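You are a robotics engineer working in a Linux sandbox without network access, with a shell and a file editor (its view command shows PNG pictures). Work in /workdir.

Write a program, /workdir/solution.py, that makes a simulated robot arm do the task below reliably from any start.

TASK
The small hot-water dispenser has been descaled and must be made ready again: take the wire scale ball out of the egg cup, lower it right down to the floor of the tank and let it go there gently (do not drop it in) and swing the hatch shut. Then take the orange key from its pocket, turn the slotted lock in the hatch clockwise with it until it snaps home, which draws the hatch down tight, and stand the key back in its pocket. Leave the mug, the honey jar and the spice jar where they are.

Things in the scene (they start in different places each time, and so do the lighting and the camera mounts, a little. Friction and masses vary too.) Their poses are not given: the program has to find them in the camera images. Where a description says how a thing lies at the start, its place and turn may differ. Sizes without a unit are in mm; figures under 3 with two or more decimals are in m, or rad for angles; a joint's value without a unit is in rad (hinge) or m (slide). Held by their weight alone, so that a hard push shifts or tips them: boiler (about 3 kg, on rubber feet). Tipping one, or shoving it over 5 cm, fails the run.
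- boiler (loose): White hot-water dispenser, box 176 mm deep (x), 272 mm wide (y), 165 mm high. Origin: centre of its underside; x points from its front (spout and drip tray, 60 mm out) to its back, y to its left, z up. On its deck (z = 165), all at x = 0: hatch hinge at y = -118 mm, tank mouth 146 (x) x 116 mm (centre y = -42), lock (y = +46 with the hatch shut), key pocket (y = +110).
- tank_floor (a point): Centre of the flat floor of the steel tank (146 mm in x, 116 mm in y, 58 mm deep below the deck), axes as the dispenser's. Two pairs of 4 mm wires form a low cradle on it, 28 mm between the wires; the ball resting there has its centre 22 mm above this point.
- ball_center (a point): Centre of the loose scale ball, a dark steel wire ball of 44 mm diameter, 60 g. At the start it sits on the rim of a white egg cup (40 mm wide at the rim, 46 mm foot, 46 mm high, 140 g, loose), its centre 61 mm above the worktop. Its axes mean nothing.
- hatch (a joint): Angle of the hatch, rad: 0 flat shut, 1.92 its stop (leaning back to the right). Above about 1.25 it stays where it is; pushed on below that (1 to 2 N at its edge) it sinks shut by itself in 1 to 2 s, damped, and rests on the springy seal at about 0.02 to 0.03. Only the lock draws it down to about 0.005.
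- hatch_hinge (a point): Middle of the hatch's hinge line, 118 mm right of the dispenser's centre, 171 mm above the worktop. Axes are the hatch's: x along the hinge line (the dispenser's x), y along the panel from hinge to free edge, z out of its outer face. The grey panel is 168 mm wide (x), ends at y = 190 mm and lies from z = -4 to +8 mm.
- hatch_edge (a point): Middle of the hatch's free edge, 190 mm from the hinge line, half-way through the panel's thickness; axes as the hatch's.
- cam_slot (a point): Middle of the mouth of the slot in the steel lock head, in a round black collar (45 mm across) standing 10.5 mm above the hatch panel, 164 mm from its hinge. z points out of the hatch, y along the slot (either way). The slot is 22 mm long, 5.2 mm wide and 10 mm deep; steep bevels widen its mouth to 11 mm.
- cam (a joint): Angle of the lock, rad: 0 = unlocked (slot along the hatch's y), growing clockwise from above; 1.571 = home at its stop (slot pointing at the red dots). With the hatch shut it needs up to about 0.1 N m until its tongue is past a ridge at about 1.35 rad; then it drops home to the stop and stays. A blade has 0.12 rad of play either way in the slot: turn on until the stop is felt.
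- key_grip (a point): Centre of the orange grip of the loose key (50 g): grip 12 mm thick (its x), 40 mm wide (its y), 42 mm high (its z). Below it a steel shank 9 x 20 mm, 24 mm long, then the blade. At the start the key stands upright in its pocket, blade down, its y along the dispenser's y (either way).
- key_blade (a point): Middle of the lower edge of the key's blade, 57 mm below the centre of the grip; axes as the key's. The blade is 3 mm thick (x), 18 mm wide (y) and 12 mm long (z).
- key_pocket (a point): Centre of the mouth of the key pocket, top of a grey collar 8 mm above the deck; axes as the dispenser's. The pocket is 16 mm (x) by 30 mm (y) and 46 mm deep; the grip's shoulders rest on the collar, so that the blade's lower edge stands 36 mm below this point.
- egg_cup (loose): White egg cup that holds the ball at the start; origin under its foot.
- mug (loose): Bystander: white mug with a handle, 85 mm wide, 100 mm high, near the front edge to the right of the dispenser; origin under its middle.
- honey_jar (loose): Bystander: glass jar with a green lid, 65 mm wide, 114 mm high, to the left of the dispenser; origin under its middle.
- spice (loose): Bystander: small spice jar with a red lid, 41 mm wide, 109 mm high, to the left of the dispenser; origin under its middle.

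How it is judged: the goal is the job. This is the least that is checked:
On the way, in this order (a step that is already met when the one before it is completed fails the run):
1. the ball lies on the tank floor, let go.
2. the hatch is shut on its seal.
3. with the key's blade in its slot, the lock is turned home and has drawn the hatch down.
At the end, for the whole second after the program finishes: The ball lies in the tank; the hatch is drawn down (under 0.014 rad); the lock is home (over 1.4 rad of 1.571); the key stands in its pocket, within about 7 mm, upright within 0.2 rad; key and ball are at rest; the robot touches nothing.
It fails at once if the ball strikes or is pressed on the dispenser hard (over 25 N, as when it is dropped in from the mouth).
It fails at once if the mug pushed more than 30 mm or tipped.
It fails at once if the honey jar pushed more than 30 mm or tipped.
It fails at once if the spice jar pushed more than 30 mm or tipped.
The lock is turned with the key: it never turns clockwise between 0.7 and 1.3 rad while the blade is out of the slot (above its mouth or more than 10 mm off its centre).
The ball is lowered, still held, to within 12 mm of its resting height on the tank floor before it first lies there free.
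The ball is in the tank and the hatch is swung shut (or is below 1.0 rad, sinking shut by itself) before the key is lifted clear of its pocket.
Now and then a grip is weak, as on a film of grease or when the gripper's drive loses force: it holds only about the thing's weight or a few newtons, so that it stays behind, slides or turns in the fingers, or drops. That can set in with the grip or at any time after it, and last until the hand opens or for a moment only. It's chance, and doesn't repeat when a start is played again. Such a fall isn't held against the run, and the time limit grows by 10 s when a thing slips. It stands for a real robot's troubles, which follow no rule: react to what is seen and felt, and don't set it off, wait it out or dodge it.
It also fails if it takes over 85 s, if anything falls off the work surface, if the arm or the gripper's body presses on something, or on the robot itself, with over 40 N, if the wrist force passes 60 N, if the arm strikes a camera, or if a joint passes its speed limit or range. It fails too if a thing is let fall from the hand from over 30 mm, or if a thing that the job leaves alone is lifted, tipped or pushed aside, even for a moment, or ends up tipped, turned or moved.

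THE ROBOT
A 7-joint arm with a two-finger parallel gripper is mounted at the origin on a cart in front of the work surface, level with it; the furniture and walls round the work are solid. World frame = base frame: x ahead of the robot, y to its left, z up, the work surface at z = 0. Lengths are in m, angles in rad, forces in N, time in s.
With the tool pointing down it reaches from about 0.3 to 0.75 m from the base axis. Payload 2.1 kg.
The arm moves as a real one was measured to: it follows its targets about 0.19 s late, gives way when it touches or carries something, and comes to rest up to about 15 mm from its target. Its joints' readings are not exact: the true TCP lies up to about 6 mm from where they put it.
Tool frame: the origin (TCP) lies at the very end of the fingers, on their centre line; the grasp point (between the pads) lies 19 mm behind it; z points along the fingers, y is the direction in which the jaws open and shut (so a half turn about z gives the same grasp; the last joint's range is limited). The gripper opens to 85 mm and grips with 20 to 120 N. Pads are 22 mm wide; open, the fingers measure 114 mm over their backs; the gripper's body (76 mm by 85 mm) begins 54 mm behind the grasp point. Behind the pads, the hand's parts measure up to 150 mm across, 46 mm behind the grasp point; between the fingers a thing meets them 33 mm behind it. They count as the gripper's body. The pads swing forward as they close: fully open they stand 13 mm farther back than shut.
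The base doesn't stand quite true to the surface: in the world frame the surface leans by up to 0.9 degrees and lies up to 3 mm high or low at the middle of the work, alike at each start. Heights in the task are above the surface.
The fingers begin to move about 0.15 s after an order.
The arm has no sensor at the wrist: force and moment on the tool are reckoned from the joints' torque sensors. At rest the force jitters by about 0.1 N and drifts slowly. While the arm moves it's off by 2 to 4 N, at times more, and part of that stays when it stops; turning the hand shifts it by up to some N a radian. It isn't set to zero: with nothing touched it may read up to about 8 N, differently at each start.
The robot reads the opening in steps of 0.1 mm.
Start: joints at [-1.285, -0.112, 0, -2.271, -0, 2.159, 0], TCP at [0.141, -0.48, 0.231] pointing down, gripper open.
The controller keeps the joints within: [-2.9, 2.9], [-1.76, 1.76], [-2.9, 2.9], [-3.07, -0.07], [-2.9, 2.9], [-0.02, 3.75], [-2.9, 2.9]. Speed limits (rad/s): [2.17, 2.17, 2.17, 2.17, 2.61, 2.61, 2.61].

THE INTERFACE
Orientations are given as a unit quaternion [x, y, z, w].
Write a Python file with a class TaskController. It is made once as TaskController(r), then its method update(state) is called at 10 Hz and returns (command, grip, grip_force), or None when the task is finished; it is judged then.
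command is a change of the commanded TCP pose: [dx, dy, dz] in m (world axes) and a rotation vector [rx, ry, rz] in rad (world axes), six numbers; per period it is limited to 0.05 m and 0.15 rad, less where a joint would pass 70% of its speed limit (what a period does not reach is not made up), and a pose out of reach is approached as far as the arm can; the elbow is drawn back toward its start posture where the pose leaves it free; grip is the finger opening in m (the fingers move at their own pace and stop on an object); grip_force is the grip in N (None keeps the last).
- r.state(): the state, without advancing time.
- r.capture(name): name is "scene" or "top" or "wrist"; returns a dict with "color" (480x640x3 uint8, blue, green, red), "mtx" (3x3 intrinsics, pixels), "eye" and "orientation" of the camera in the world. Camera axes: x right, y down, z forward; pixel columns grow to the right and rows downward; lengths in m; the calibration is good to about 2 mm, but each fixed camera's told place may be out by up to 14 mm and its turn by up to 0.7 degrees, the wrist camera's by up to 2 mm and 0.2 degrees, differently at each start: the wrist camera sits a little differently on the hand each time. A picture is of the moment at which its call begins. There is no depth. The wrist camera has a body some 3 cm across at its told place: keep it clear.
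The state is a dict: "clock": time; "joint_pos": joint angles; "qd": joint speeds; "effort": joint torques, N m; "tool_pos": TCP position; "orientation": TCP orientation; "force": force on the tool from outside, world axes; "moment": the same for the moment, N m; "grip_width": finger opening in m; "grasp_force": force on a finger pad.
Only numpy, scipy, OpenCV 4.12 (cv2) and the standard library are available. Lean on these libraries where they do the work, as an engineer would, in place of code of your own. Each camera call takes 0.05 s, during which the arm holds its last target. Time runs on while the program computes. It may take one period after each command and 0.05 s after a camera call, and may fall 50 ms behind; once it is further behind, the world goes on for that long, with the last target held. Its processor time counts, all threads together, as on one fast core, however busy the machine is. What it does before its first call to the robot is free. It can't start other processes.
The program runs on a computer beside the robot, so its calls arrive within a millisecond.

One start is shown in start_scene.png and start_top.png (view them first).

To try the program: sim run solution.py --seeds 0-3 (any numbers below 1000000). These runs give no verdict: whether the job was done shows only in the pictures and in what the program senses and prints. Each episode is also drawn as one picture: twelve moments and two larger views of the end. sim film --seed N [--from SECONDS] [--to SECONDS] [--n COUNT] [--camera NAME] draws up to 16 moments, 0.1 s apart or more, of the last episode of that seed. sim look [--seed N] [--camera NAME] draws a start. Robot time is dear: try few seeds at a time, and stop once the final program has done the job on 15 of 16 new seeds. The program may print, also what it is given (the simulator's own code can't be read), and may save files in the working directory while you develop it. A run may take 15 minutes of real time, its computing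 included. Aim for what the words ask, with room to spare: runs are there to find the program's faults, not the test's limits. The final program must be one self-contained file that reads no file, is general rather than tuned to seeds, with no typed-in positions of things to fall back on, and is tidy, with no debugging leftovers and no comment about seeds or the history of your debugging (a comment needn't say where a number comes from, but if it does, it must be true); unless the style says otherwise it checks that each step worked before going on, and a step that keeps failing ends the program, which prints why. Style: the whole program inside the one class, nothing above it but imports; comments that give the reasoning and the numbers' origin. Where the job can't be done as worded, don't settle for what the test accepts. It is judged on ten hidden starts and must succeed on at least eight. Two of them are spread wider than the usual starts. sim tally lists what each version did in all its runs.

View /workdir/start_scene.png

View /workdir/start_top.png

```bash
cd /workdir; ls -la; sim --help; sim run --help; sim film --help; sim look --help; nproc; python3 -c "import numpy, scipy, cv2; print(numpy.__version__, scipy.__version__, cv2.__version__)"
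```

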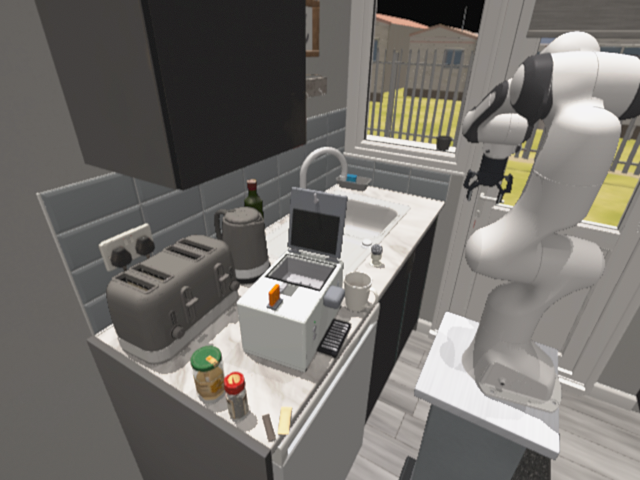

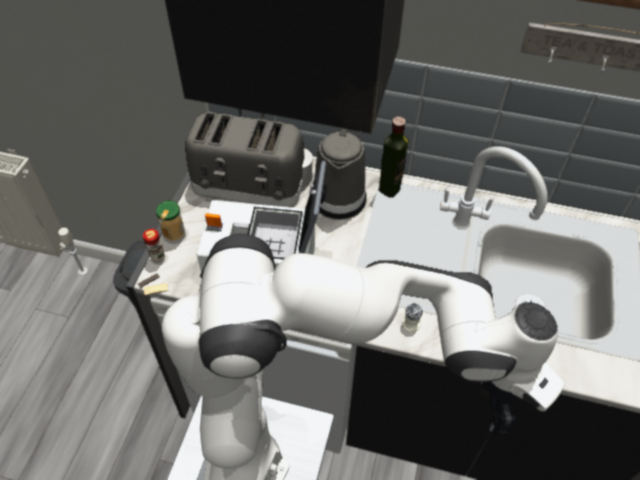

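```text
total 732
drwxr-xr-x  3 agent agent   4096 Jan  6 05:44 .
drwxr-xr-x 23 root  root    4096 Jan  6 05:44 ..
drwxr-xr-x  2 agent agent   4096 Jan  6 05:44 pics
-rw-r--r--  1 agent agent 386893 Jan  1  1970 start_scene.png
-rw-r--r--  1 agent agent 344938 Jan  1  1970 start_top.png
usage: sim [-h] {run,look,film,tally} ...

positional arguments:
  {run,look,film,tally}

options:
  -h, --help            show this help message and exit
usage: sim run [-h] [--seeds SEEDS] [--film] program

positional arguments:
  program

options:
  -h, --help     show this help message and exit
  --seeds SEEDS
  --film
usage: sim film [-h] [--seed SEED] [--from START] [--to STOP] [--n N]
                [--camera CAMERA]

options:
  -h, --help       show this help message and exit
  --seed SEED
  --from START
  --to STOP
  --n N
  --camera CAMERA
usage: sim look [-h] [--seed SEED] [--camera CAMERA]

options:
  -h, --help       show this help message and exit
  --seed SEED
  --camera CAMERA
4
2.3.5 1.16.1 4.12.0
```

```bash
cd /workdir; sim look --seed 0 --camera wrist; sim look --seed 1; sim look --seed 2 --camera top; ls -la pics; sim tally
```

```text
picture: /workdir/pics/look_1.png
picture: /workdir/pics/look_2.png
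picture: /workdir/pics/look_3.png
total 1016
drwxr-xr-x 2 agent agent   4096 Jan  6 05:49 .
drwxr-xr-x 3 agent agent   4096 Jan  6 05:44 ..
-rw-r--r-- 1 agent agent 417987 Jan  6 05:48 look_1.png
-rw-r--r-- 1 agent agent 374409 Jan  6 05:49 look_2.png
-rw-r--r-- 1 agent agent 229885 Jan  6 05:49 look_3.png
no runs yet
```

View /workdir/pics/look_1.png

View /workdir/pics/look_2.png

View /workdir/pics/look_3.png

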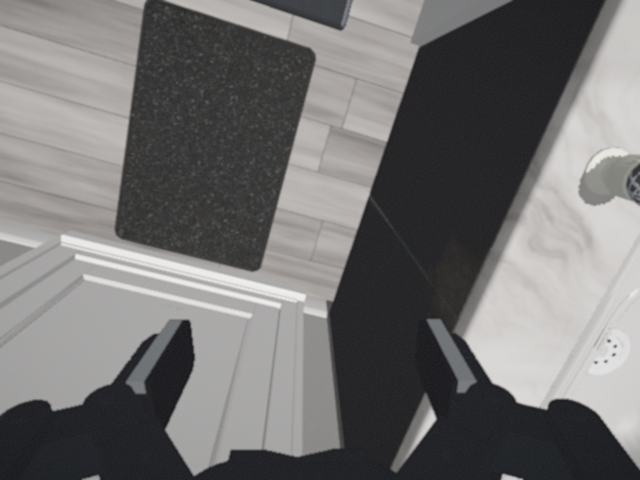

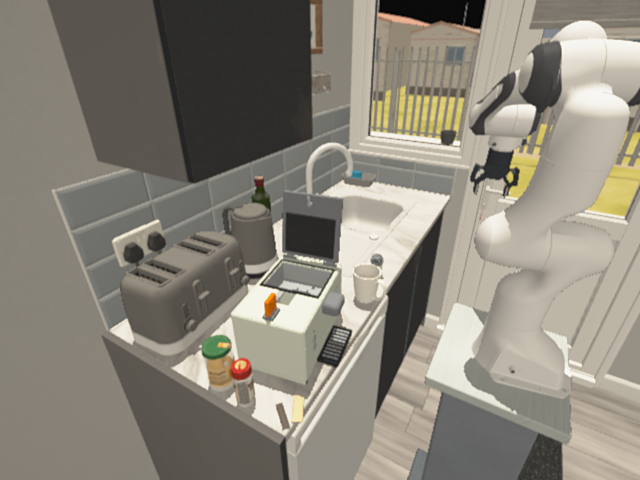

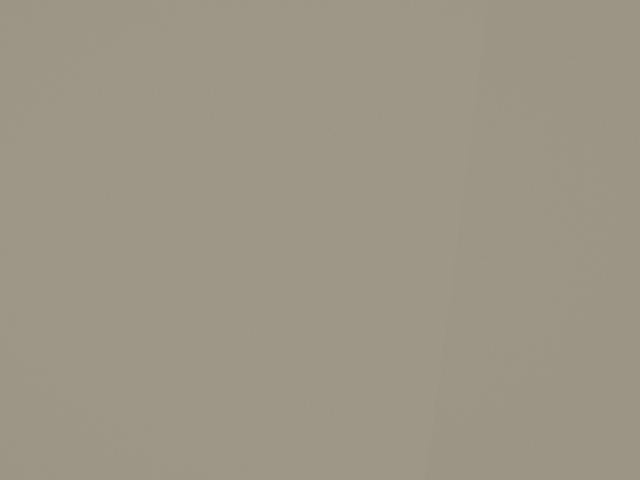

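```bash
cd /workdir; mkdir -p d; cat > p0.py <<'E'
import numpy as np, cv2, pickle, os, time
class TaskController:
    def __init__(s,r):
        s.r=r
    def update(s,st):
        d={n:s.r.capture(n) for n in ("scene","top","wrist")}
        d['st']=st
        k=len([f for f in os.listdir('/workdir/d') if f.startswith('s0_')])
        pickle.dump(d,open('/workdir/d/s0_%d_%d.pkl'%(k,os.getpid()),'wb'))
        np.set_printoptions(precision=4,suppress=True)
        print(k,os.getpid(),st)
        for n in ("scene","top","wrist"): print(n,{k:v for k,v in d[n].items() if k!='color'})
        return None
E
time sim run p0.py --seeds 0-7; ls d
```

```text
seed 0: ran (1.45 s)
  peaks (forces smoothed over 0.04 s; joint_speed as a share of its limit): {'wrist_N': 0.07, 'joint_speed': 0.0}
  printed:
    2 929 {'clock': 0.0, 'joint_pos': array([-1.285 , -0.1127,  0.    , -2.2701, -0.    ,  2.1595,  0.    ]), 'qd': array([-0.0011,  0.0001, -0.0011,  0.0004,  0.0004,  0.002 , -0.    ]), 'effort': array([ -0.9397, -27.2906,  -0.9946,  24.1838,   0.3352,   3.0275,
             0.0662]), 'tool_pos': array([ 0.1411, -0.4802,  0.2322]), 'orientation': array([ 0.8006, -0.5992,  0.0009,  0.0006]), 'force': array([ 1.8835,  1.8277, -2.9471]), 'moment': array([ 0.3045, -0.1726,  0.0866]), 'grasp_force': 0.0, 'grip_width': 0.085442}
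    scene {'mtx': array([[351.3984,   0.    , 324.494 ],
           [  0.    , 351.3984, 233.8815],
           [  0.    ,   0.    ,   1.    ]]), 'eye': array([0.0627, 0.7551, 0.7027]), 'orientation': array([-0.2004,  0.8374, -0.493 ,  0.1243])}
    top {'mtx': array([[647.9696,   0.    , 319.5024],
           [  0.    , 647.9696, 237.4955],
           [  0.    ,   0.    ,   1.    ]]), 'eye': array([-0.4223, -0.247 ,  1.4759]), 'orientation': array([ 0.7453, -0.5834,  0.1978, -0.2552])}
    wrist {'mtx': array([[391.0768,   0.    , 316.8889],
           [  0.    , 391.0768, 238.8004],
           [  0.    ,   0.    ,   1.    ]]), 'eye': array([ 0.1224, -0.3994,  0.3753]), 'orientation': array([0.9763, 0.1405, 0.0241, 0.1631])}
seed 1: ran (1.45 s)
  peaks (forces smoothed over 0.04 s; joint_speed as a share of its limit): {'wrist_N': 0.07, 'joint_speed': 0.0}
  printed:
    0 928 {'clock': 0.0, 'joint_pos': array([-1.285 , -0.1127,  0.    , -2.2701,  0.    ,  2.1595, -0.    ]), 'qd': array([-0.0009,  0.0005,  0.001 ,  0.0014,  0.0005,  0.0012,  0.0003]), 'effort': array([  0.8631, -26.2466,   0.797 ,  21.9397,   0.6326,   2.1494,
            -0.0409]), 'tool_pos': array([ 0.1411, -0.4802,  0.2322]), 'orientation': array([ 0.8006, -0.5992,  0.0009,  0.0006]), 'force': array([-0.223 , -3.0204, -0.7944]), 'moment': array([-0.0098, -0.0016, -0.0157]), 'grasp_force': 0.0, 'grip_width': 0.085442}
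    scene {'mtx': array([[351.3984,   0.    , 324.494 ],
           [  0.    , 351.3984, 233.8815],
           [  0.    ,   0.    ,   1.    ]]), 'eye': array([0.0822, 0.7758, 0.6974]), 'orientation': array([-0.2244,  0.8321, -0.4902,  0.13  ])}
    top {'mtx': array([[647.9696,   0.    , 319.5024],
           [  0.    , 647.9696, 237.4955],
           [  0.    ,   0.    ,   1.    ]]), 'eye': array([-0.4326, -0.2547,  1.4652]), 'orientation': array([ 0.7407, -0.5931,  0.1864, -0.2548])}
    wrist {'mtx': array([[391.0768,   0.    , 316.8889],
           [  0.    , 391.0768, 238.8004],
           [  0.    ,   0.    ,   1.    ]]), 'eye': array([ 0.1224, -0.3994,  0.3753]), 'orientation': array([0.9763, 0.1405, 0.0241, 0.1631])}
seed 2: ran (1.45 s)
  peaks (forces smoothed over 0.04 s; joint_speed as a share of its limit): {'wrist_N': 0.07, 'joint_speed': 0.0}
  printed:
    1 931 {'clock': 0.0, 'joint_pos': array([-1.285 , -0.1127,  0.    , -2.2701, -0.    ,  2.1595,  0.    ]), 'qd': array([ 0.0007,  0.0009,  0.0005, -0.0004,  0.0004,  0.0007, -0.    ]), 'effort': array([  0.3956, -27.0779,   0.3448,  23.5631,   0.4097,   2.6189,
            -0.0238]), 'tool_pos': array([ 0.1411, -0.4802,  0.2322]), 'orientation': array([ 0.8006, -0.5992,  0.0009,  0.0006]), 'force': array([-0.1568, -0.1003, -2.8692]), 'moment': array([ 0.0457, -0.2196,  0.0031]), 'grasp_force': 0.0, 'grip_width': 0.085442}
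    scene {'mtx': array([[351.3984,   0.    , 324.494 ],
           [  0.    , 351.3984, 233.8815],
           [  0.    ,   0.    ,   1.    ]]), 'eye': array([0.0555, 0.7612, 0.7034]), 'orientation': array([-0.2211,  0.8347, -0.489 ,  0.1235])}
    top {'mtx': array([[647.9696,   0.    , 319.5024],
           [  0.    , 647.9696, 237.4955],
           [  0.    ,   0.    ,   1.    ]]), 'eye': array([-0.4388, -0.2661,  1.503 ]), 'orientation': array([ 0.7388, -0.5927,  0.1898, -0.2585])}
    wrist {'mtx': array([[391.0768,   0.    , 316.8889],
           [  0.    , 391.0768, 238.8004],
           [  0.    ,   0.    ,   1.    ]]), 'eye': array([ 0.1224, -0.3994,  0.3753]), 'orientation': array([0.9763, 0.1405, 0.0241, 0.1631])}
seed 3: ran (1.45 s)
  peaks (forces smoothed over 0.04 s; joint_speed as a share of its limit): {'wrist_N': 0.07, 'joint_speed': 0.0}
  printed:
    3 932 {'clock': 0.0, 'joint_pos': array([-1.285 , -0.1127,  0.    , -2.2701,  0.    ,  2.1595,  0.    ]), 'qd': array([ 0.0001,  0.0011, -0.0004, -0.0001, -0.0001, -0.0003, -0.0002]), 'effort': array([ -0.4565, -24.6958,  -0.5344,  21.5579,   0.4959,   2.2447,
             0.032 ]), 'tool_pos': array([ 0.1411, -0.4802,  0.2322]), 'orientation': array([ 0.8006, -0.5992,  0.0009,  0.0006]), 'force': array([1.2512, 0.8421, 1.7716]), 'moment': array([-0.0203, -0.0899,  0.0497]), 'grasp_force': 0.0, 'grip_width': 0.085442}
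    scene {'mtx': array([[351.3984,   0.    , 324.494 ],
           [  0.    , 351.3984, 233.8815],
           [  0.    ,   0.    ,   1.    ]]), 'eye': array([0.0677, 0.7747, 0.7081]), 'orientation': array([-0.2312,  0.828 , -0.4964,  0.1203])}
    top {'mtx': array([[647.9696,   0.    , 319.5024],
           [  0.    , 647.9696, 237.4955],
           [  0.    ,   0.    ,   1.    ]]), 'eye': array([-0.4246, -0.266 ,  1.4961]), 'orientation': array([ 0.7498, -0.5815,  0.1907, -0.2518])}
    wrist {'mtx': array([[391.0768,   0.    , 316.8889],
           [  0.    , 391.0768, 238.8004],
           [  0.    ,   0.    ,   1.    ]]), 'eye': array([ 0.1224, -0.3994,  0.3753]), 'orientation': array([0.9763, 0.1405, 0.0241, 0.1631])}
seed 4: ran (1.45 s)
  peaks (forces smoothed over 0.04 s; joint_speed as a share of its limit): {'wrist_N': 0.07, 'joint_speed': 0.0}
  printed:
    4 961 {'clock': 0.0, 'joint_pos': array([-1.285 , -0.1127,  0.    , -2.2701,  0.    ,  2.1595, -0.    ]), 'qd': array([-0.0003,  0.    , -0.0007,  0.0007,  0.0003,  0.0002, -0.0002]), 'effort': array([  2.228 , -26.0274,   2.1023,  22.6494,   1.3808,   2.4519,
             0.1688]), 'tool_pos': array([ 0.1411, -0.4802,  0.2322]), 'orientation': array([ 0.8006, -0.5992,  0.0009,  0.0006]), 'force': array([-4.0748, -1.1115, -0.7896]), 'moment': array([-0.1901,  0.5811,  0.2064]), 'grasp_force': 0.0, 'grip_width': 0.085442}
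    scene {'mtx': array([[351.3984,   0.    , 324.494 ],
           [  0.    , 351.3984, 233.8815],
           [  0.    ,   0.    ,   1.    ]]), 'eye': array([0.0736, 0.7831, 0.7264]), 'orientation': array([-0.2245,  0.8345, -0.489 ,  0.1187])}
    top {'mtx': array([[647.9696,   0.    , 319.5024],
           [  0.    , 647.9696, 237.4955],
           [  0.    ,   0.    ,   1.    ]]), 'eye': array([-0.4288, -0.2576,  1.4582]), 'orientation': array([ 0.7318, -0.6005,  0.1941, -0.2572])}
    wrist {'mtx': array([[391.0768,   0.    , 316.8889],
           [  0.    , 391.0768, 238.8004],
           [  0.    ,   0.    ,   1.    ]]), 'eye': array([ 0.1224, -0.3994,  0.3753]), 'orientation': array([0.9763, 0.1405, 0.0241, 0.1631])}
seed 5: ran (1.45 s)
  peaks (forces smoothed over 0.04 s; joint_speed as a share of its limit): {'wrist_N': 0.07, 'joint_speed': 0.0}
  printed:
    6 964 {'clock': 0.0, 'joint_pos': array([-1.285 , -0.1127,  0.    , -2.2701,  0.    ,  2.1595, -0.    ]), 'qd': array([-0.0005, -0.0004,  0.0002,  0.0004,  0.0004, -0.001 , -0.0008]), 'effort': array([  0.9315, -25.5124,   0.8176,  21.5526,   0.8166,   1.6687,
            -0.2141]), 'tool_pos': array([ 0.1411, -0.4802,  0.2322]), 'orientation': array([ 0.8006, -0.5992,  0.0009,  0.0006]), 'force': array([-0.3274, -1.8785, -0.6369]), 'moment': array([-0.6746,  0.1851, -0.1909]), 'grasp_force': 0.0, 'grip_width': 0.085442}
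    scene {'mtx': array([[351.3984,   0.    , 324.494 ],
           [  0.    , 351.3984, 233.8815],
           [  0.    ,   0.    ,   1.    ]]), 'eye': array([0.0734, 0.7878, 0.7005]), 'orientation': array([-0.2232,  0.8223, -0.5056,  0.1352])}
    top {'mtx': array([[647.9696,   0.    , 319.5024],
           [  0.    , 647.9696, 237.4955],
           [  0.    ,   0.    ,   1.    ]]), 'eye': array([-0.4515, -0.2589,  1.4909]), 'orientation': array([ 0.7368, -0.5933,  0.1968, -0.2577])}
    wrist {'mtx': array([[391.0768,   0.    , 316.8889],
           [  0.    , 391.0768, 238.8004],
           [  0.    ,   0.    ,   1.    ]]), 'eye': array([ 0.1224, -0.3994,  0.3753]), 'orientation': array([0.9763, 0.1405, 0.0241, 0.1631])}
seed 6: ran (1.45 s)
  peaks (forces smoothed over 0.04 s; joint_speed as a share of its limit): {'wrist_N': 0.07, 'joint_speed': 0.0}
  printed:
    5 967 {'clock': 0.0, 'joint_pos': array([-1.285 , -0.1127,  0.    , -2.2701, -0.    ,  2.1595, -0.    ]), 'qd': array([ 0.0001, -0.    , -0.0005,  0.0008,  0.0001,  0.0001, -0.0001]), 'effort': array([  0.4737, -25.8072,   0.3972,  23.407 ,   0.2355,   3.1508,
            -0.5032]), 'tool_pos': array([ 0.1411, -0.4802,  0.2322]), 'orientation': array([ 0.8006, -0.5992,  0.0009,  0.0006]), 'force': array([-0.214 ,  3.0011,  0.1859]), 'moment': array([ 0.4639,  0.0636, -0.4746]), 'grasp_force': 0.0, 'grip_width': 0.085442}
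    scene {'mtx': array([[351.3984,   0.    , 324.494 ],
           [  0.    , 351.3984, 233.8815],
           [  0.    ,   0.    ,   1.    ]]), 'eye': array([0.0826, 0.7897, 0.7267]), 'orientation': array([-0.2094,  0.8336, -0.4938,  0.1318])}
    top {'mtx': array([[647.9696,   0.    , 319.5024],
           [  0.    , 647.9696, 237.4955],
           [  0.    ,   0.    ,   1.    ]]), 'eye': array([-0.4471, -0.2757,  1.4974]), 'orientation': array([ 0.7602, -0.5674,  0.1952, -0.2491])}
    wrist {'mtx': array([[391.0768,   0.    , 316.8889],
           [  0.    , 391.0768, 238.8004],
           [  0.    ,   0.    ,   1.    ]]), 'eye': array([ 0.1224, -0.3994,  0.3753]), 'orientation': array([0.9763, 0.1405, 0.0241, 0.1631])}
seed 7: ran (1.45 s)
  peaks (forces smoothed over 0.04 s; joint_speed as a share of its limit): {'wrist_N': 0.07, 'joint_speed': 0.0}
  printed:
    7 970 {'clock': 0.0, 'joint_pos': array([-1.285 , -0.1127,  0.    , -2.2701,  0.    ,  2.1595, -0.    ]), 'qd': array([ 0.0001,  0.0006,  0.0007, -0.0002,  0.0003,  0.0008, -0.0006]), 'effort': array([  0.3363, -25.5693,   0.2456,  21.5188,   0.5168,   1.9134,
            -0.1109]), 'tool_pos': array([ 0.1411, -0.4802,  0.2322]), 'orientation': array([ 0.8006, -0.5992,  0.0008,  0.0006]), 'force': array([ 0.7429, -2.0011,  0.0084]), 'moment': array([-0.2335, -0.0824, -0.0802]), 'grasp_force': 0.0, 'grip_width': 0.085442}
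    scene {'mtx': array([[351.3984,   0.    , 324.494 ],
           [  0.    , 351.3984, 233.8815],
           [  0.    ,   0.    ,   1.    ]]), 'eye': array([0.0465, 0.7684, 0.6948]), 'orientation': array([-0.2195,  0.8237, -0.5054,  0.1339])}
    top {'mtx': array([[647.9696,   0.    , 319.5024],
           [  0.    , 647.9696, 237.4955],
           [  0.    ,   0.    ,   1.    ]]), 'eye': array([-0.4333, -0.25  ,  1.464 ]), 'orientation': array([ 0.735 , -0.5966,  0.1968, -0.2553])}
    wrist {'mtx': array([[391.0768,   0.    , 316.8889],
           [  0.    , 391.0768, 238.8004],
           [  0.    ,   0.    ,   1.    ]]), 'eye': array([ 0.1224, -0.3994,  0.3753]), 'orientation': array([0.9763, 0.1405, 0.0241, 0.1631])}
8 run
s0_0_928.pkl
s0_1_931.pkl
s0_2_929.pkl
s0_3_932.pkl
s0_4_961.pkl
s0_5_967.pkl
s0_6_964.pkl
s0_7_970.pkl

real	0m17.934s
user	0m0.029s
sys	0m0.005s
```

```bash
cd /workdir; cat > v0.py <<'E'
import pickle,glob,cv2,numpy as np
fs=sorted(glob.glob('d/s0_*'))
D=[pickle.load(open(f,'rb')) for f in fs]
a=[cv2.resize(d['scene']['color'][160:420,180:440],None,fx=2,fy=2,interpolation=cv2.INTER_CUBIC) for d in D]
cv2.imwrite('a.png',np.vstack([np.hstack(a[:4]),np.hstack(a[4:])]))
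a=[cv2.resize(d['top']['color'],None,fx=.75,fy=.75) for d in D]
cv2.imwrite('b.png',np.vstack([np.hstack(a[:4]),np.hstack(a[4:])]))
E
python3 v0.py
```

View /workdir/a.png

View /workdir/b.png

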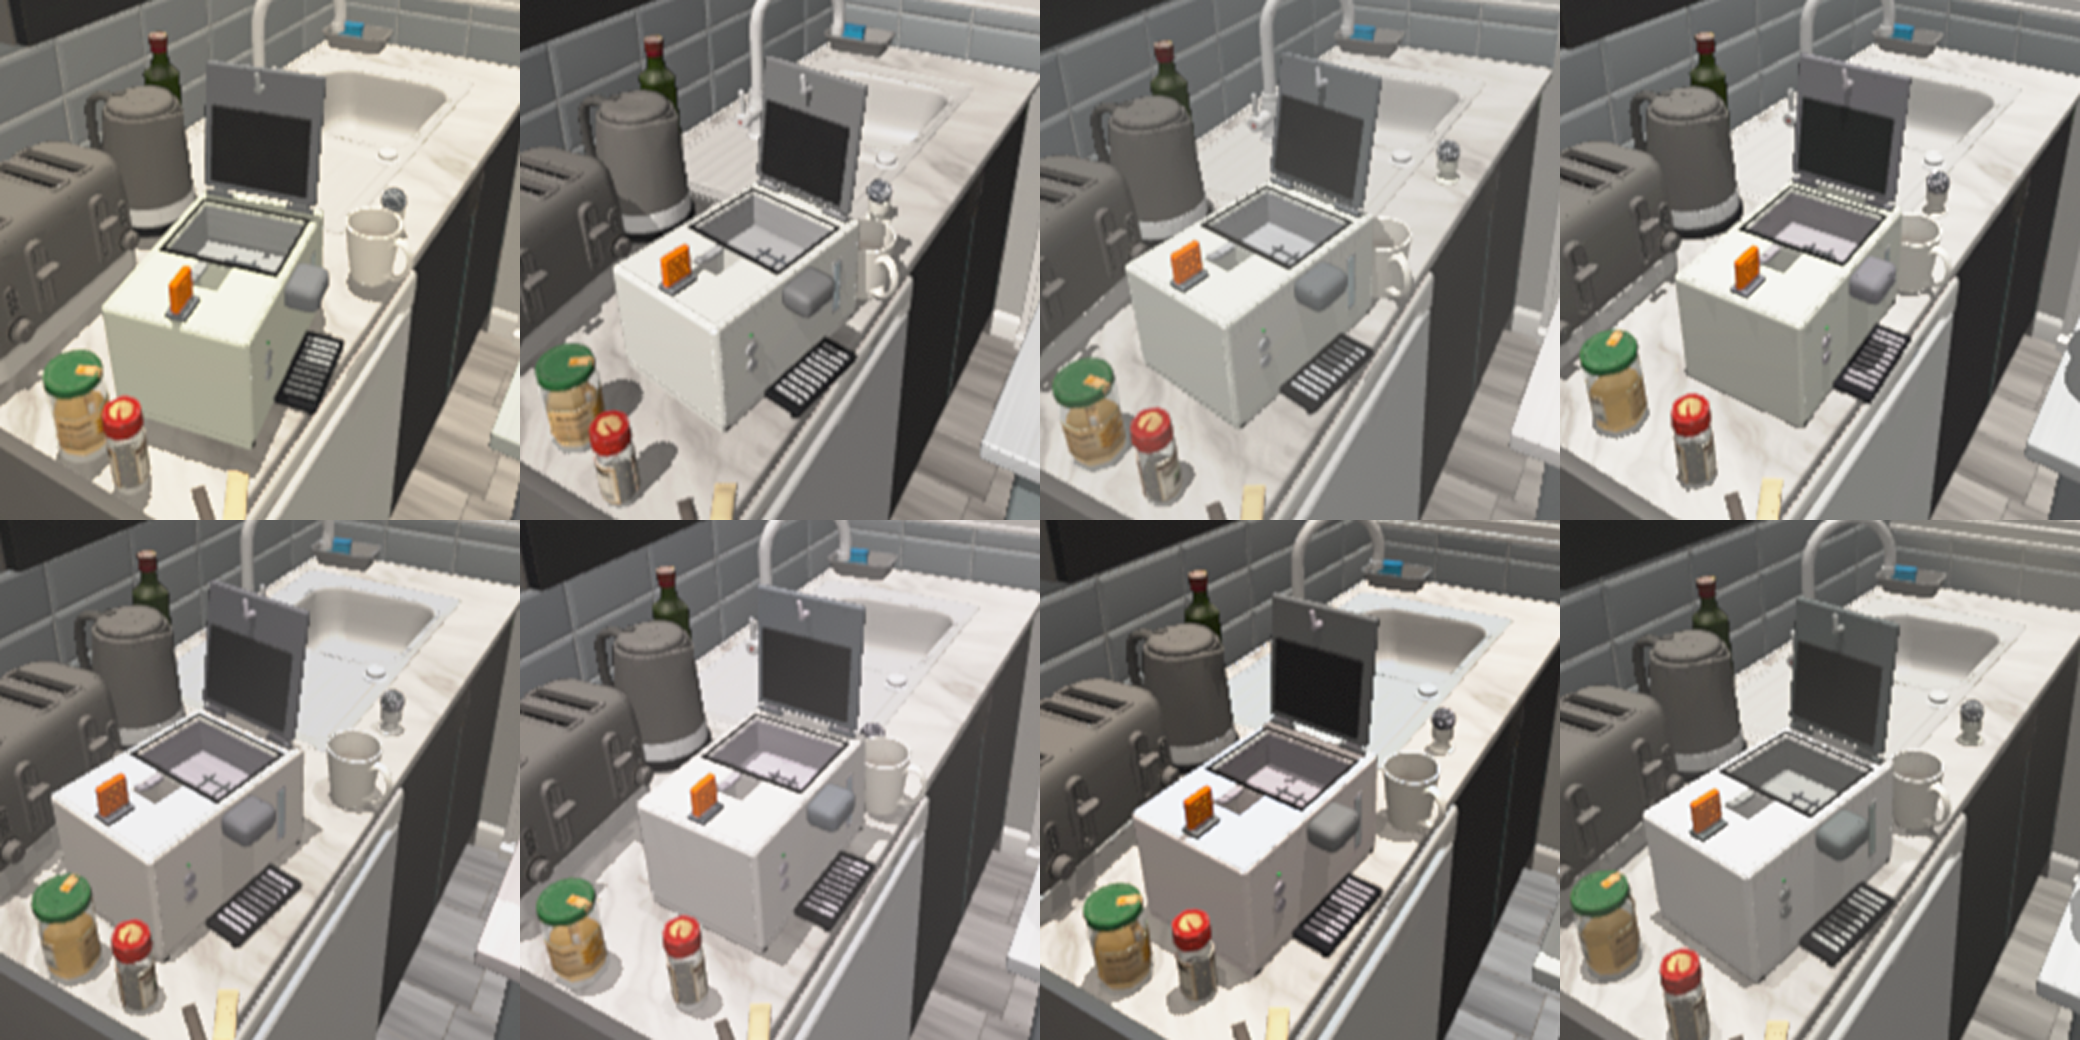

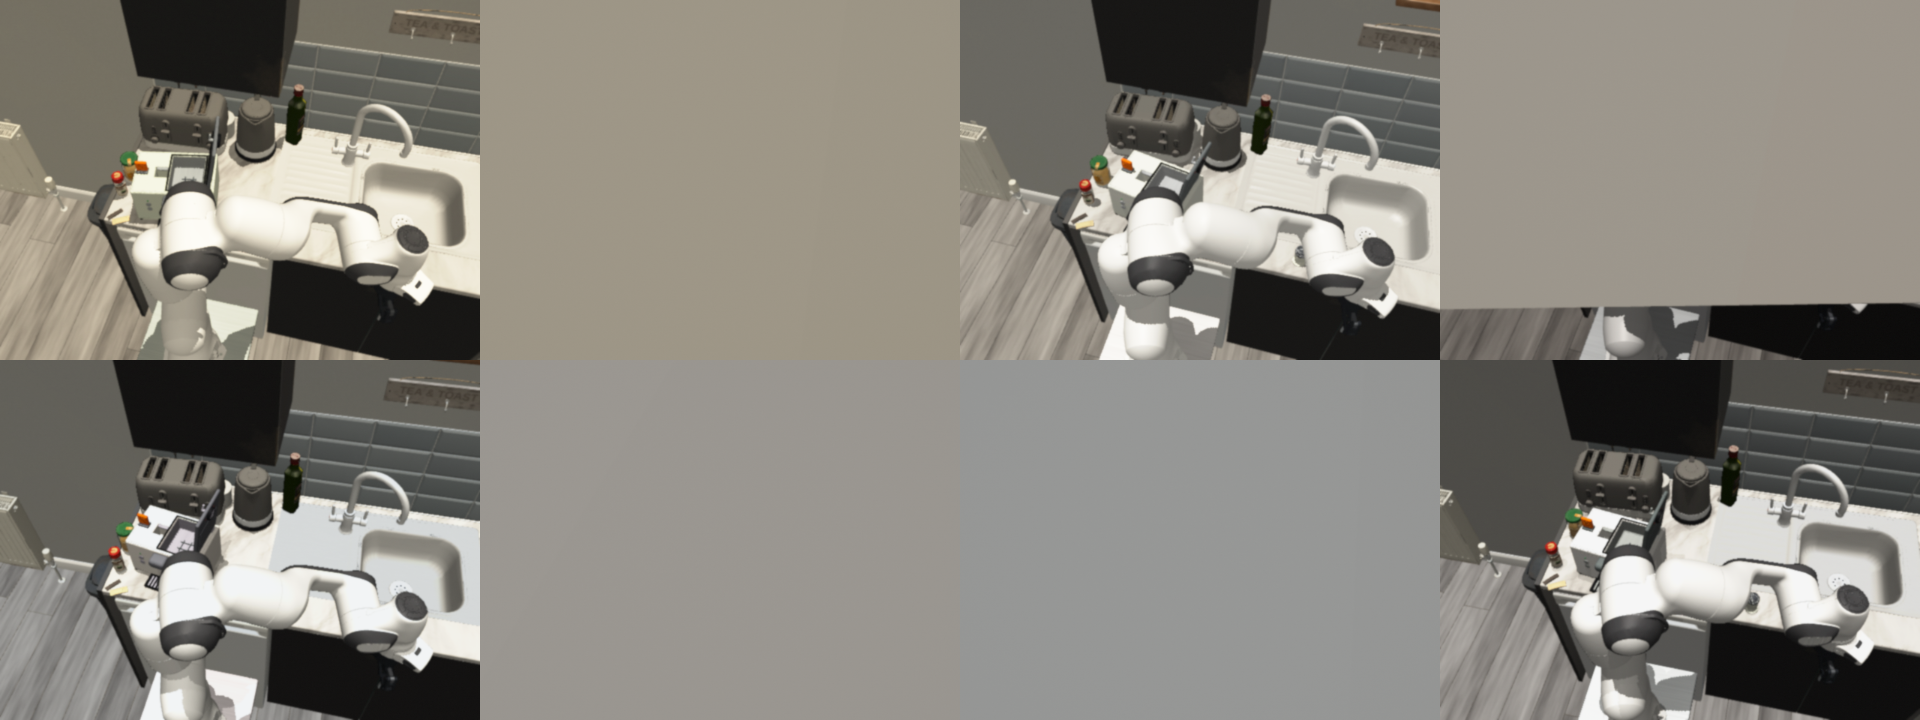

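```bash
cd /workdir; cat > u.py <<'E'
import pickle,glob,cv2,numpy as np
from scipy.spatial.transform import Rotation as R
np.set_printoptions(precision=4,suppress=True,linewidth=200)
def ray(c,uv):
    d=np.linalg.solve(c['mtx'],[uv[0],uv[1],1.]); d=R.from_quat(c['orientation']).apply(d); return d/np.linalg.norm(d)
def onz(c,uv,z):
    d=ray(c,uv); return c['eye']+d*(z-c['eye'][2])/d[2]
def tri(*l):
    A=0;b=0
    for c,uv in l:
        d=ray(c,uv);M=np.eye(3)-np.outer(d,d);A=A+M;b=b+M@c['eye']
    return np.linalg.solve(A,b)
def proj(c,P):
    q=R.from_quat(c['orientation']).inv().apply(np.atleast_2d(P)-c['eye'])@c['mtx'].T
    return q[:,:2]/q[:,2:]
def fk(q,all=False):
    a=[0,0,0,.0825,-.0825,0,.088];d=[.333,0,.316,0,.384,0,0];al=[0,-1,1,1,-1,1,1]
    T=np.eye(4);L=[]
    for i in range(7):
        ca,sa=np.cos(al[i]*np.pi/2),np.sin(al[i]*np.pi/2);c,s=np.cos(q[i]),np.sin(q[i])
        T=T@np.array([[c,-s,0,a[i]],[s*ca,c*ca,-sa,-d[i]*sa],[s*sa,c*sa,ca,d[i]*ca],[0,0,0,1]]);L.append(T)
    return L if all else T
E
cat > v1.py <<'E'
from u import *
D=[pickle.load(open(f,'rb')) for f in sorted(glob.glob('d/s0_*'))]
d=D[0];st=d['st'];Rt=R.from_quat(st['orientation'])
print(Rt.as_matrix());print('cam in tool',Rt.inv().apply(d['wrist']['eye']-st['tool_pos']),(Rt.inv()*R.from_quat(d['wrist']['orientation'])).as_matrix())
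T=fk(st['joint_pos']);print(T[:3,:3].T@(st['tool_pos']-T[:3,3]),T[:3,:3].T@Rt.as_matrix())
S,Tp=d['scene'],d['top']
cv2.imwrite('a.png',cv2.resize(np.hstack([S['color'],Tp['color']]),None,fx=1.5,fy=1.5))
print('cup near-left',tri((S,(193,173)),(Tp,(135/.75,77/.75))),'right',tri((S,(311,138)),(Tp,(277/.75,95/.75))))
print('kettle top',tri((S,(250,211)),(Tp,(257/.75,107/.75))))
print('bottle top',tri((S,(259,178)),(Tp,(300/.75,88/.75))))
print('tap top',tri((S,(330,145)),(Tp,(378/.75,106/.75))))
print('edge',onz(S,(449,194),0),onz(S,(287,437),0),onz(S,(104,331),0))
for d in D:
    S=d['scene'];h=cv2.cvtColor(S['color'],cv2.COLOR_BGR2HSV)
    m=cv2.inRange(h,(6,140,110),(20,255,255));n,l,s,c=cv2.connectedComponentsWithStats(m)
    print([(s[i,4],onz(S,c[i],.194)[:2]) for i in range(1,n) if s[i,4]>40])
for k,uv in enumerate([(394,200),(880-520,190),(1448-1040,152),(1938-1560,183),(392,701-520),(873-520,735-520),(1443-1040,719-520),(1972-1560,712-520)]):
    print(onz(D[k]['scene'],(180+uv[0]/2,160+uv[1]/2),.061))
E
python3 v1.py
```

```text
[[ 0.282  -0.9594  0.0006]
 [-0.9594 -0.282  -0.0021]
 [ 0.0021  0.     -1.    ]]
cam in tool [-0.0825 -0.0048 -0.1433] [[-0.0002  0.9463  0.3232]
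 [-1.      0.0002 -0.0011]
 [-0.0011 -0.3232  0.9463]]
[-0.     -0.      0.2804] [[ 1.  0.  0.]
 [-0.  1. -0.]
 [-0.  0.  1.]]
cup near-left [0.6087 0.3476 0.4685] right [ 0.6302 -0.0945  0.4451]
kettle top [0.8048 0.003  0.2073]
bottle top [ 0.8771 -0.1387  0.2613]
tap top [ 0.744  -0.405   0.3427]
edge [ 0.3677 -1.0035  0.    ] [0.3542 0.4508 0.    ] [0.9537 0.4627 0.    ]
[(np.int32(189), array([0.4788, 0.3228]))]
[(np.int32(213), array([0.4922, 0.2847]))]
[(np.int32(208), array([0.5147, 0.2548]))]
[(np.int32(182), array([0.4835, 0.2659]))]
[(np.int32(213), array([0.5546, 0.3253]))]
[(np.int32(178), array([0.5199, 0.2683])), (np.int32(81), array([0.4763, 0.5004]))]
[(np.int32(199), array([0.5278, 0.3044]))]
[(np.int32(207), array([0.501 , 0.2994]))]
[ 0.4163 -0.1512  0.061 ]
[ 0.4336 -0.1692  0.061 ]
[ 0.3953 -0.359   0.061 ]
[ 0.4499 -0.2367  0.061 ]
[ 0.4211 -0.2368  0.061 ]
[ 0.4679 -0.1226  0.061 ]
[ 0.4339 -0.2329  0.061 ]
[ 0.3903 -0.2723  0.061 ]
```

```bash
cd /workdir; cat > v2.py <<'E'
from u import *
import time
from scipy import ndimage
D=[pickle.load(open(f,'rb')) for f in sorted(glob.glob('d/s0_*'))]
out=[]
for d in D:
    t0=time.time()
    S=d['scene'];h=cv2.cvtColor(S['color'],cv2.COLOR_BGR2HSV)
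    m=cv2.inRange(h,(6,140,110),(20,255,255));n,l,s,c=cv2.connectedComponentsWithStats(m)
    i=1+np.argmax(s[1:,4]);key=onz(S,c[i],.194)
    g=cv2.cvtColor(S['color'],cv2.COLOR_BGR2GRAY)
    bh=cv2.GaussianBlur(np.minimum(cv2.morphologyEx(g,cv2.MORPH_BLACKHAT,np.ones((5,5),np.uint8)),50).astype(np.float32),(0,0),1.)
    t=np.linspace(-1,1,12);a,b=.076,.061
    P=np.vstack([np.c_[t*a,t*0+b],np.c_[t*a,t*0-b],np.c_[t*0+a,t*b],np.c_[t*0-a,t*b]])+[0,-.152]
    best=(0,)
    o=np.stack(np.meshgrid(*[np.arange(-.016,.0161,.002)]*2),-1).reshape(-1,2)
    for yaw in np.arange(-.7,.7,.015):
        Q=P@np.array([[np.cos(yaw),np.sin(yaw)],[-np.sin(yaw),np.cos(yaw)]])+key[:2]
        W=(Q[None]+o[:,None]).reshape(-1,2);uv=proj(S,np.c_[W,np.full(len(W),.167)])
        sc=ndimage.map_coordinates(bh,uv.T[::-1],order=1).reshape(len(o),-1).mean(1);k=sc.argmax()
        if sc[k]>best[0]:best=(sc[k],yaw,o[k],uv.reshape(len(o),-1,2)[k])
    yaw=best[1]
    print(best[:3],key[:2]+best[2]-.11*np.array([-np.sin(yaw),np.cos(yaw)]),time.time()-t0)
    im=cv2.resize(S['color'][220:340,220:380],None,fx=3,fy=3,interpolation=cv2.INTER_CUBIC)
    for p in best[3]:cv2.circle(im,(int((p[0]-220+.5)*3),int((p[1]-220+.5)*3)),1,(0,0,255),-1)
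    out.append(im)
cv2.imwrite('b.png',np.vstack([np.hstack(out[:4]),np.hstack(out[4:])]))
o=[]
for k in (0,2,4,7):
    row=[]
    for n in('scene','top'):
        c=D[k][n];im=(255*(c['color']/255.)**.6).astype(np.uint8)
        for A,B in [((.62,-.1,.45),(.62,.35,.45)),((.62,.35,.45),(.62,.35,.7)),((.62,-.1,.45),(.62,-.1,.7)),((.62,.35,.45),(.955,.35,.45)),((.355,-1,0),(.355,.45,0)),((.955,-1,0),(.955,.45,0))]:
            p=proj(c,np.array([A,B])).round().astype(int);cv2.line(im,tuple(p[0]),tuple(p[1]),(0,0,255),1)
        row.append(im)
    o.append(np.vstack(row)[:,:480])
cv2.imwrite('a.png',np.hstack(o))
E
python3 v2.py
```

View /workdir/a.png

View /workdir/b.png

```text
(np.float32(32.533092), np.float64(0.18500000000000083), array([-0.002,  0.002])) [0.4971 0.2167] 0.07749390602111816
(np.float32(30.42393), np.float64(-0.15999999999999948), array([0.   , 0.004])) [0.4747 0.1801] 0.07179856300354004
(np.float32(30.274979), np.float64(-0.1899999999999995), array([-0.004,  0.002])) [0.4899 0.1488] 0.06981492042541504
(np.float32(31.576254), np.float64(0.0350000000000007), array([ 0.   , -0.002])) [0.4873 0.154 ] 0.07072925567626953
(np.float32(31.786299), np.float64(-0.15999999999999948), array([-0.002,  0.   ])) [0.5351 0.2167] 0.06886506080627441
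(np.float32(32.79767), np.float64(-0.024999999999999356), array([-0.004,  0.   ])) [0.5131 0.1583] 0.06966853141784668
(np.float32(31.790642), np.float64(-0.0699999999999994), array([-0.002, -0.002])) [0.5181 0.1927] 0.07124543190002441
(np.float32(27.693804), np.float64(-0.14499999999999946), array([0.   , 0.002])) [0.4851 0.1926] 0.07091999053955078
```

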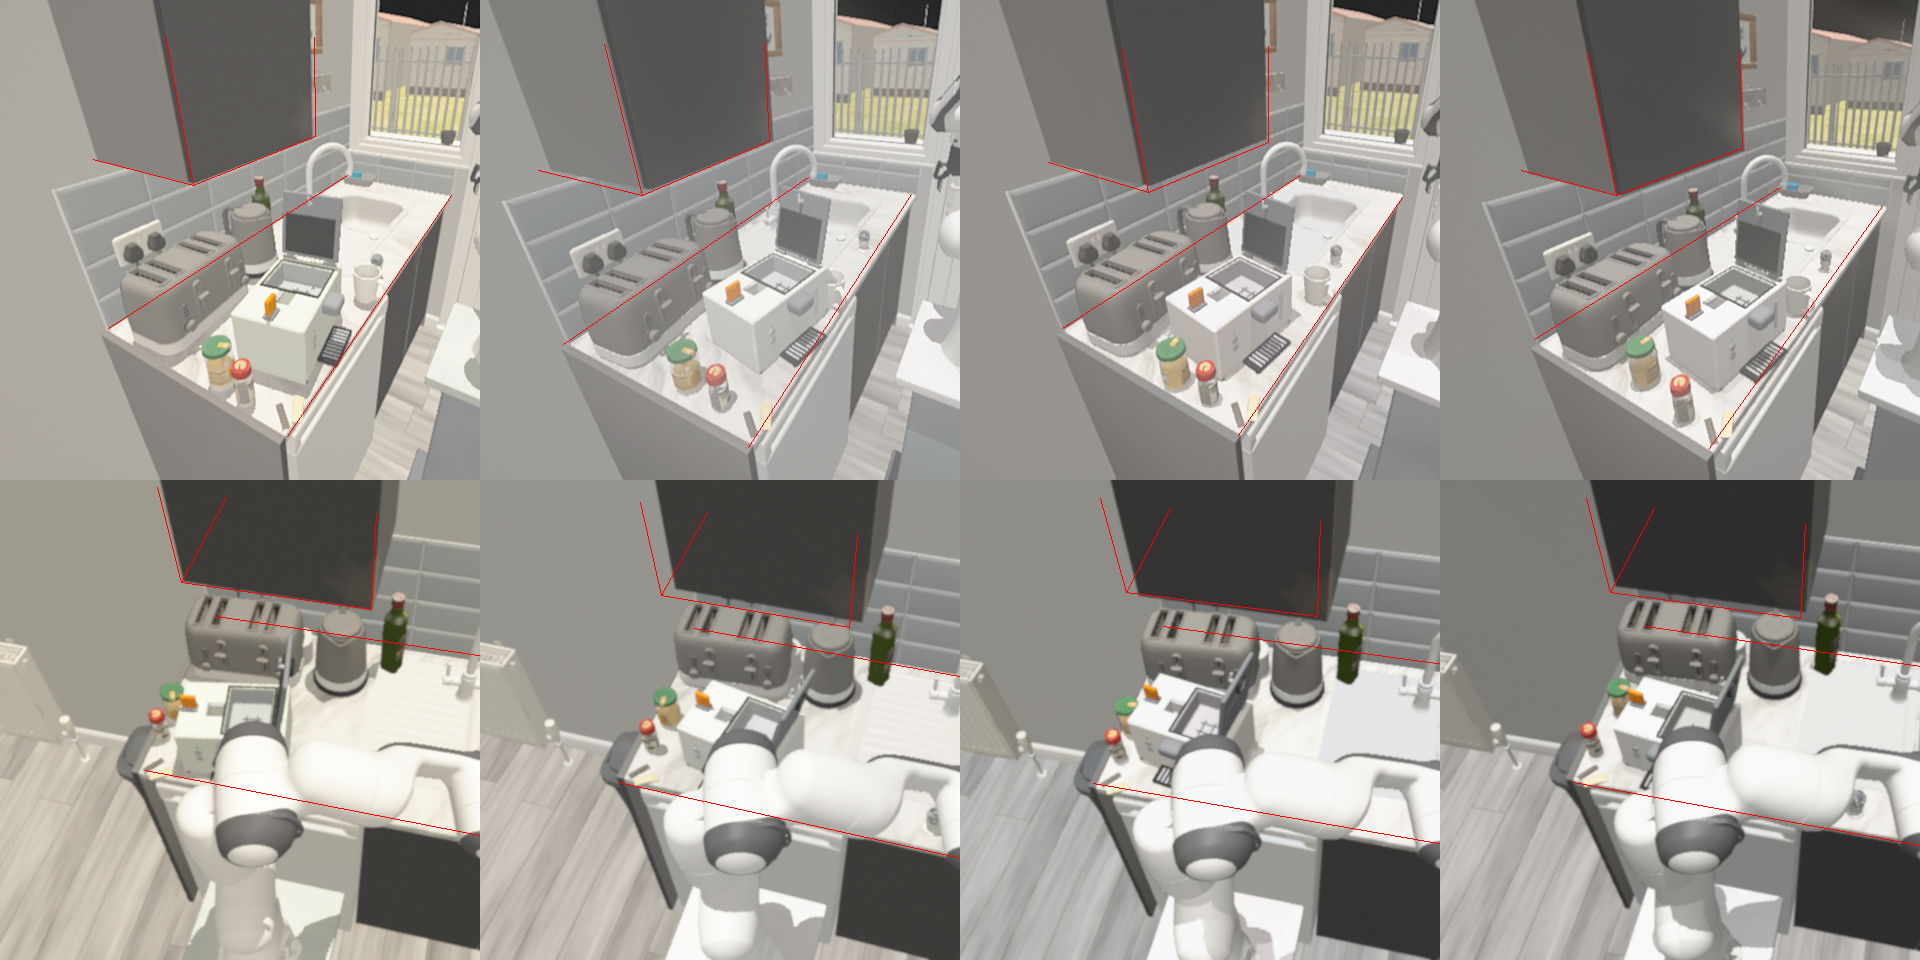

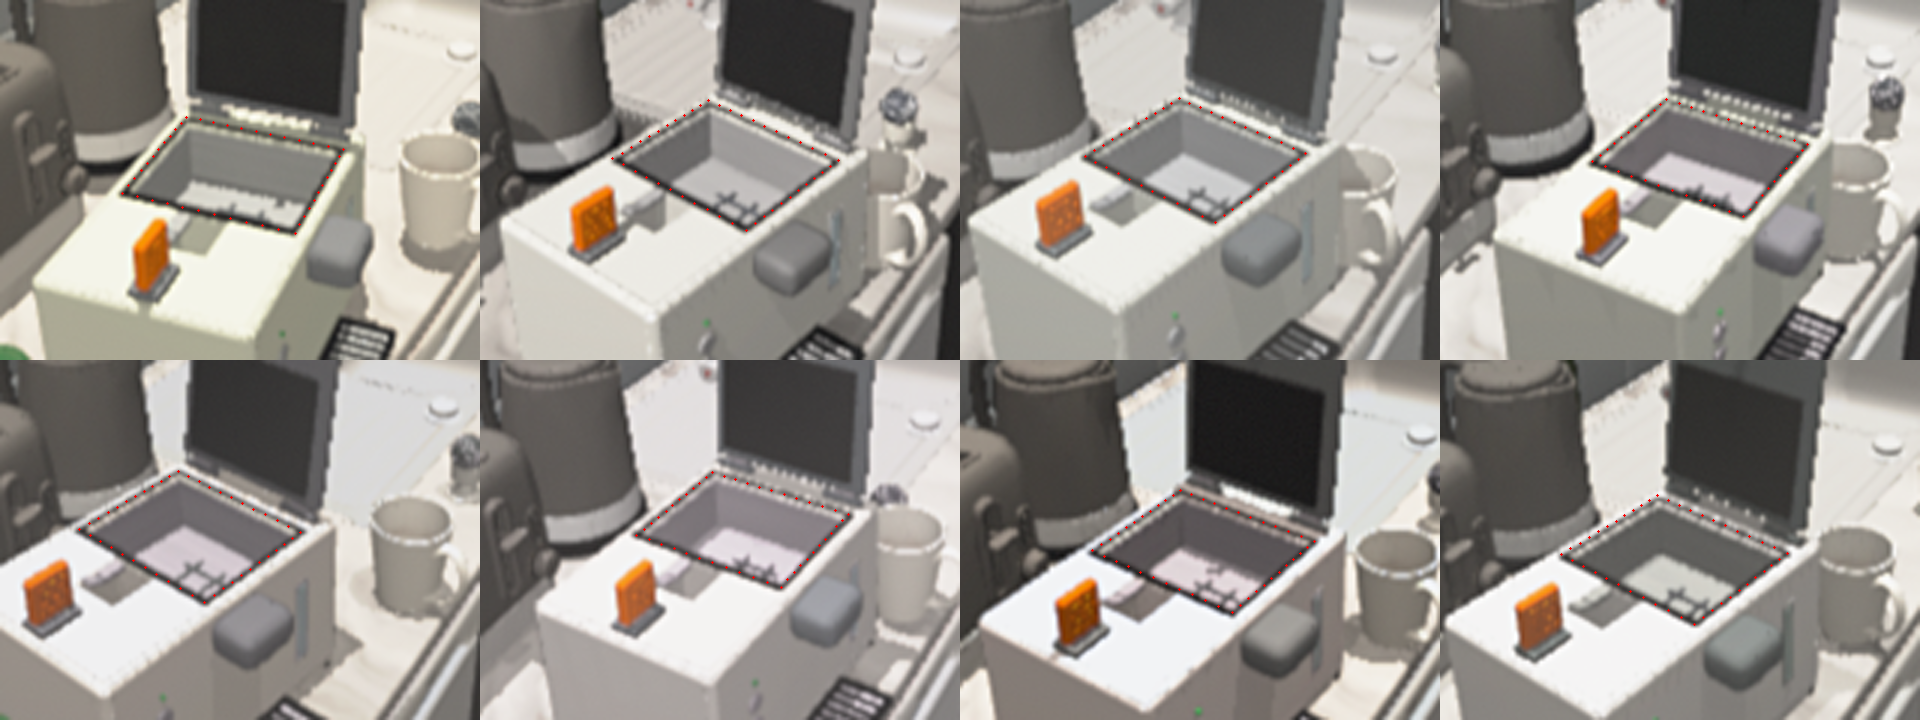

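```bash
cd /workdir; cat > p1.py <<'E'
import numpy as np, cv2, pickle, os
from scipy import ndimage
from scipy.spatial.transform import Rotation as R
def ray(c,uv):
    d=np.linalg.solve(c['mtx'],[uv[0],uv[1],1.]); d=R.from_quat(c['orientation']).apply(d); return d/np.linalg.norm(d)
def onz(c,uv,z):
    d=ray(c,uv); return c['eye']+d*(z-c['eye'][2])/d[2]
def proj(c,P):
    q=R.from_quat(c['orientation']).inv().apply(np.atleast_2d(P)-c['eye'])@c['mtx'].T
    return q[:,:2]/q[:,2:]
def down(p): return R.from_euler('xz',[np.pi,p])
class TaskController:
    def __init__(s,r):
        s.r=r;s.g=None;s.log=[];s.pics={}
    def update(s,st):
        s.st=st
        if s.g is None:
            s.p=st['tool_pos'].copy();s.R=R.from_quat(st['orientation']);s.cp=s.p.copy();s.cR=s.R;s.b=np.zeros(3);s.br=np.zeros(3);s.w=.085;s.g=s.run()
        try: next(s.g)
        except StopIteration:
            pickle.dump((s.log,s.pics,s.B,s.yaw),open('/workdir/d/p1_%d.pkl'%(s.B[0]*1e4),'wb'));return None
        p=s.p+s.b;Q=R.from_rotvec(s.br)*s.R
        c=np.r_[p-s.cp,(Q*s.cR.inv()).as_rotvec()];s.cp=p;s.cR=Q
        s.log.append(dict(st,ref=s.p.copy(),cmd=p,refq=s.R.as_quat(),cmdq=Q.as_quat()))
        return c,s.w,40
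    def move(s,p,psi,T):
        p0=s.p.copy();R0=s.R;v=(down(psi)*R0.inv()).as_rotvec();n=int(T*10)
        for i in range(1,n+1):
            u=.5-.5*np.cos(np.pi*i/n);s.p=p0+u*(np.array(p)-p0);s.R=R.from_rotvec(u*v)*R0;yield
    def look(s,name,n=8,m=0):
        for i in range(n):yield
        for i in range(m):
            s.b=s.b+.3*(s.p-s.st['tool_pos']);s.br=s.br+.3*(s.R*R.from_quat(s.st['orientation']).inv()).as_rotvec();yield
        s.pics[name]=dict(s.r.capture('wrist'),st=s.st);s.pics[name+'_s']=s.r.capture('scene')
    def run(s):
        S=s.r.capture('scene');h=cv2.cvtColor(S['color'],cv2.COLOR_BGR2HSV)
        m=cv2.inRange(h,(6,140,110),(20,255,255));n,l,ss,c=cv2.connectedComponentsWithStats(m)
        i=1+np.argmax(ss[1:,4]);key=onz(S,c[i],.194)
        g=cv2.cvtColor(S['color'],cv2.COLOR_BGR2GRAY)
        bh=cv2.GaussianBlur(np.minimum(cv2.morphologyEx(g,cv2.MORPH_BLACKHAT,np.ones((5,5),np.uint8)),50).astype(np.float32),(0,0),1.)
        t=np.linspace(-1,1,12);a,b=.076,.061
        P=np.vstack([np.c_[t*a,t*0+b],np.c_[t*a,t*0-b],np.c_[t*0+a,t*b],np.c_[t*0-a,t*b]])+[0,-.152]
        best=(0,)
        o=np.stack(np.meshgrid(*[np.arange(-.016,.0161,.002)]*2),-1).reshape(-1,2)
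        for yaw in np.arange(-.7,.7,.015):
            Q=P@np.array([[np.cos(yaw),np.sin(yaw)],[-np.sin(yaw),np.cos(yaw)]])+key[:2]
            W=(Q[None]+o[:,None]).reshape(-1,2);uv=proj(S,np.c_[W,np.full(len(W),.167)])
            sc=ndimage.map_coordinates(bh,uv.T[::-1],order=1).reshape(len(o),-1).mean(1);k=sc.argmax()
            if sc[k]>best[0]:best=(sc[k],yaw,o[k])
        yaw=s.yaw=best[1];s.B=np.r_[key[:2]+best[2]-.11*np.array([-np.sin(yaw),np.cos(yaw)]),0]
        W=lambda *p:s.B+R.from_euler('z',yaw).apply(p)
        H=np.pi/2
        yield from s.move([.43,-.25,.28],-H,1.6);yield from s.look('survey')
        s.w=.044
        yield from s.move([.43,-.25,.18],-H,1);yield from s.look('low',5,12)
        yield from s.move([.43,-.2,.41],-H,1.2)
        yield from s.move(W(0,-.03,.41),yaw-H,1.6);yield from s.look('tank_hi')
        yield from s.move(W(0,-.035,.24),yaw-H,1.2);yield from s.look('tank_lo',5,12)
        s.w=0
        yield from s.move(W(-.02,-.042,.40),yaw-H,1.)
        yield from s.move(W(-.03,-.235,.40),yaw-H,1.2)
        yield from s.move(W(-.03,-.235,.32),yaw-H,.8);yield from s.look('behind',3)
        yield from s.move(W(-.03,-.13,.33),yaw-H,1.5)
        yield from s.move(W(-.03,-.04,.315),yaw-H,1.5)
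        yield from s.move(W(-.06,-.0,.36),yaw,1.4)
        yield from s.move(W(-.02,.046,.30),yaw+H,1.4);yield from s.look('lock_hi')
        s.w=.05
        yield from s.move(W(0,.046,.245),yaw+H,.8);yield from s.look('lock_lo',5,12)
        yield from s.move(W(0,.11,.245),yaw+H,.8);yield from s.look('key',5,12)
        for d in ([.002,0,0],[0,.002,0],[-.002,0,0]):
            yield from s.move(s.p+d,yaw+H,.1);yield from s.look('key2',4,8)
E
sim run p1.py --seeds 0-1; ls d pics
```

```text
seed 0: ran (32.85 s)
  peaks (forces smoothed over 0.04 s; joint_speed as a share of its limit): {'wrist_N': 1.85, 'joint_speed': 0.56}
seed 1: ran (32.85 s)
  peaks (forces smoothed over 0.04 s; joint_speed as a share of its limit): {'wrist_N': 2.18, 'joint_speed': 0.55}
seed 0 drawn, picture: /workdir/pics/film_10_0.png
seed 1 drawn, picture: /workdir/pics/film_10_1.png
2 run
d:
p1_4898.pkl
p1_4970.pkl
s0_0_928.pkl
s0_1_931.pkl
s0_2_929.pkl
s0_3_932.pkl
s0_4_961.pkl
s0_5_967.pkl
s0_6_964.pkl
s0_7_970.pkl

pics:
film_10_0.png
film_10_1.png
look_1.png
look_2.png
look_3.png
```

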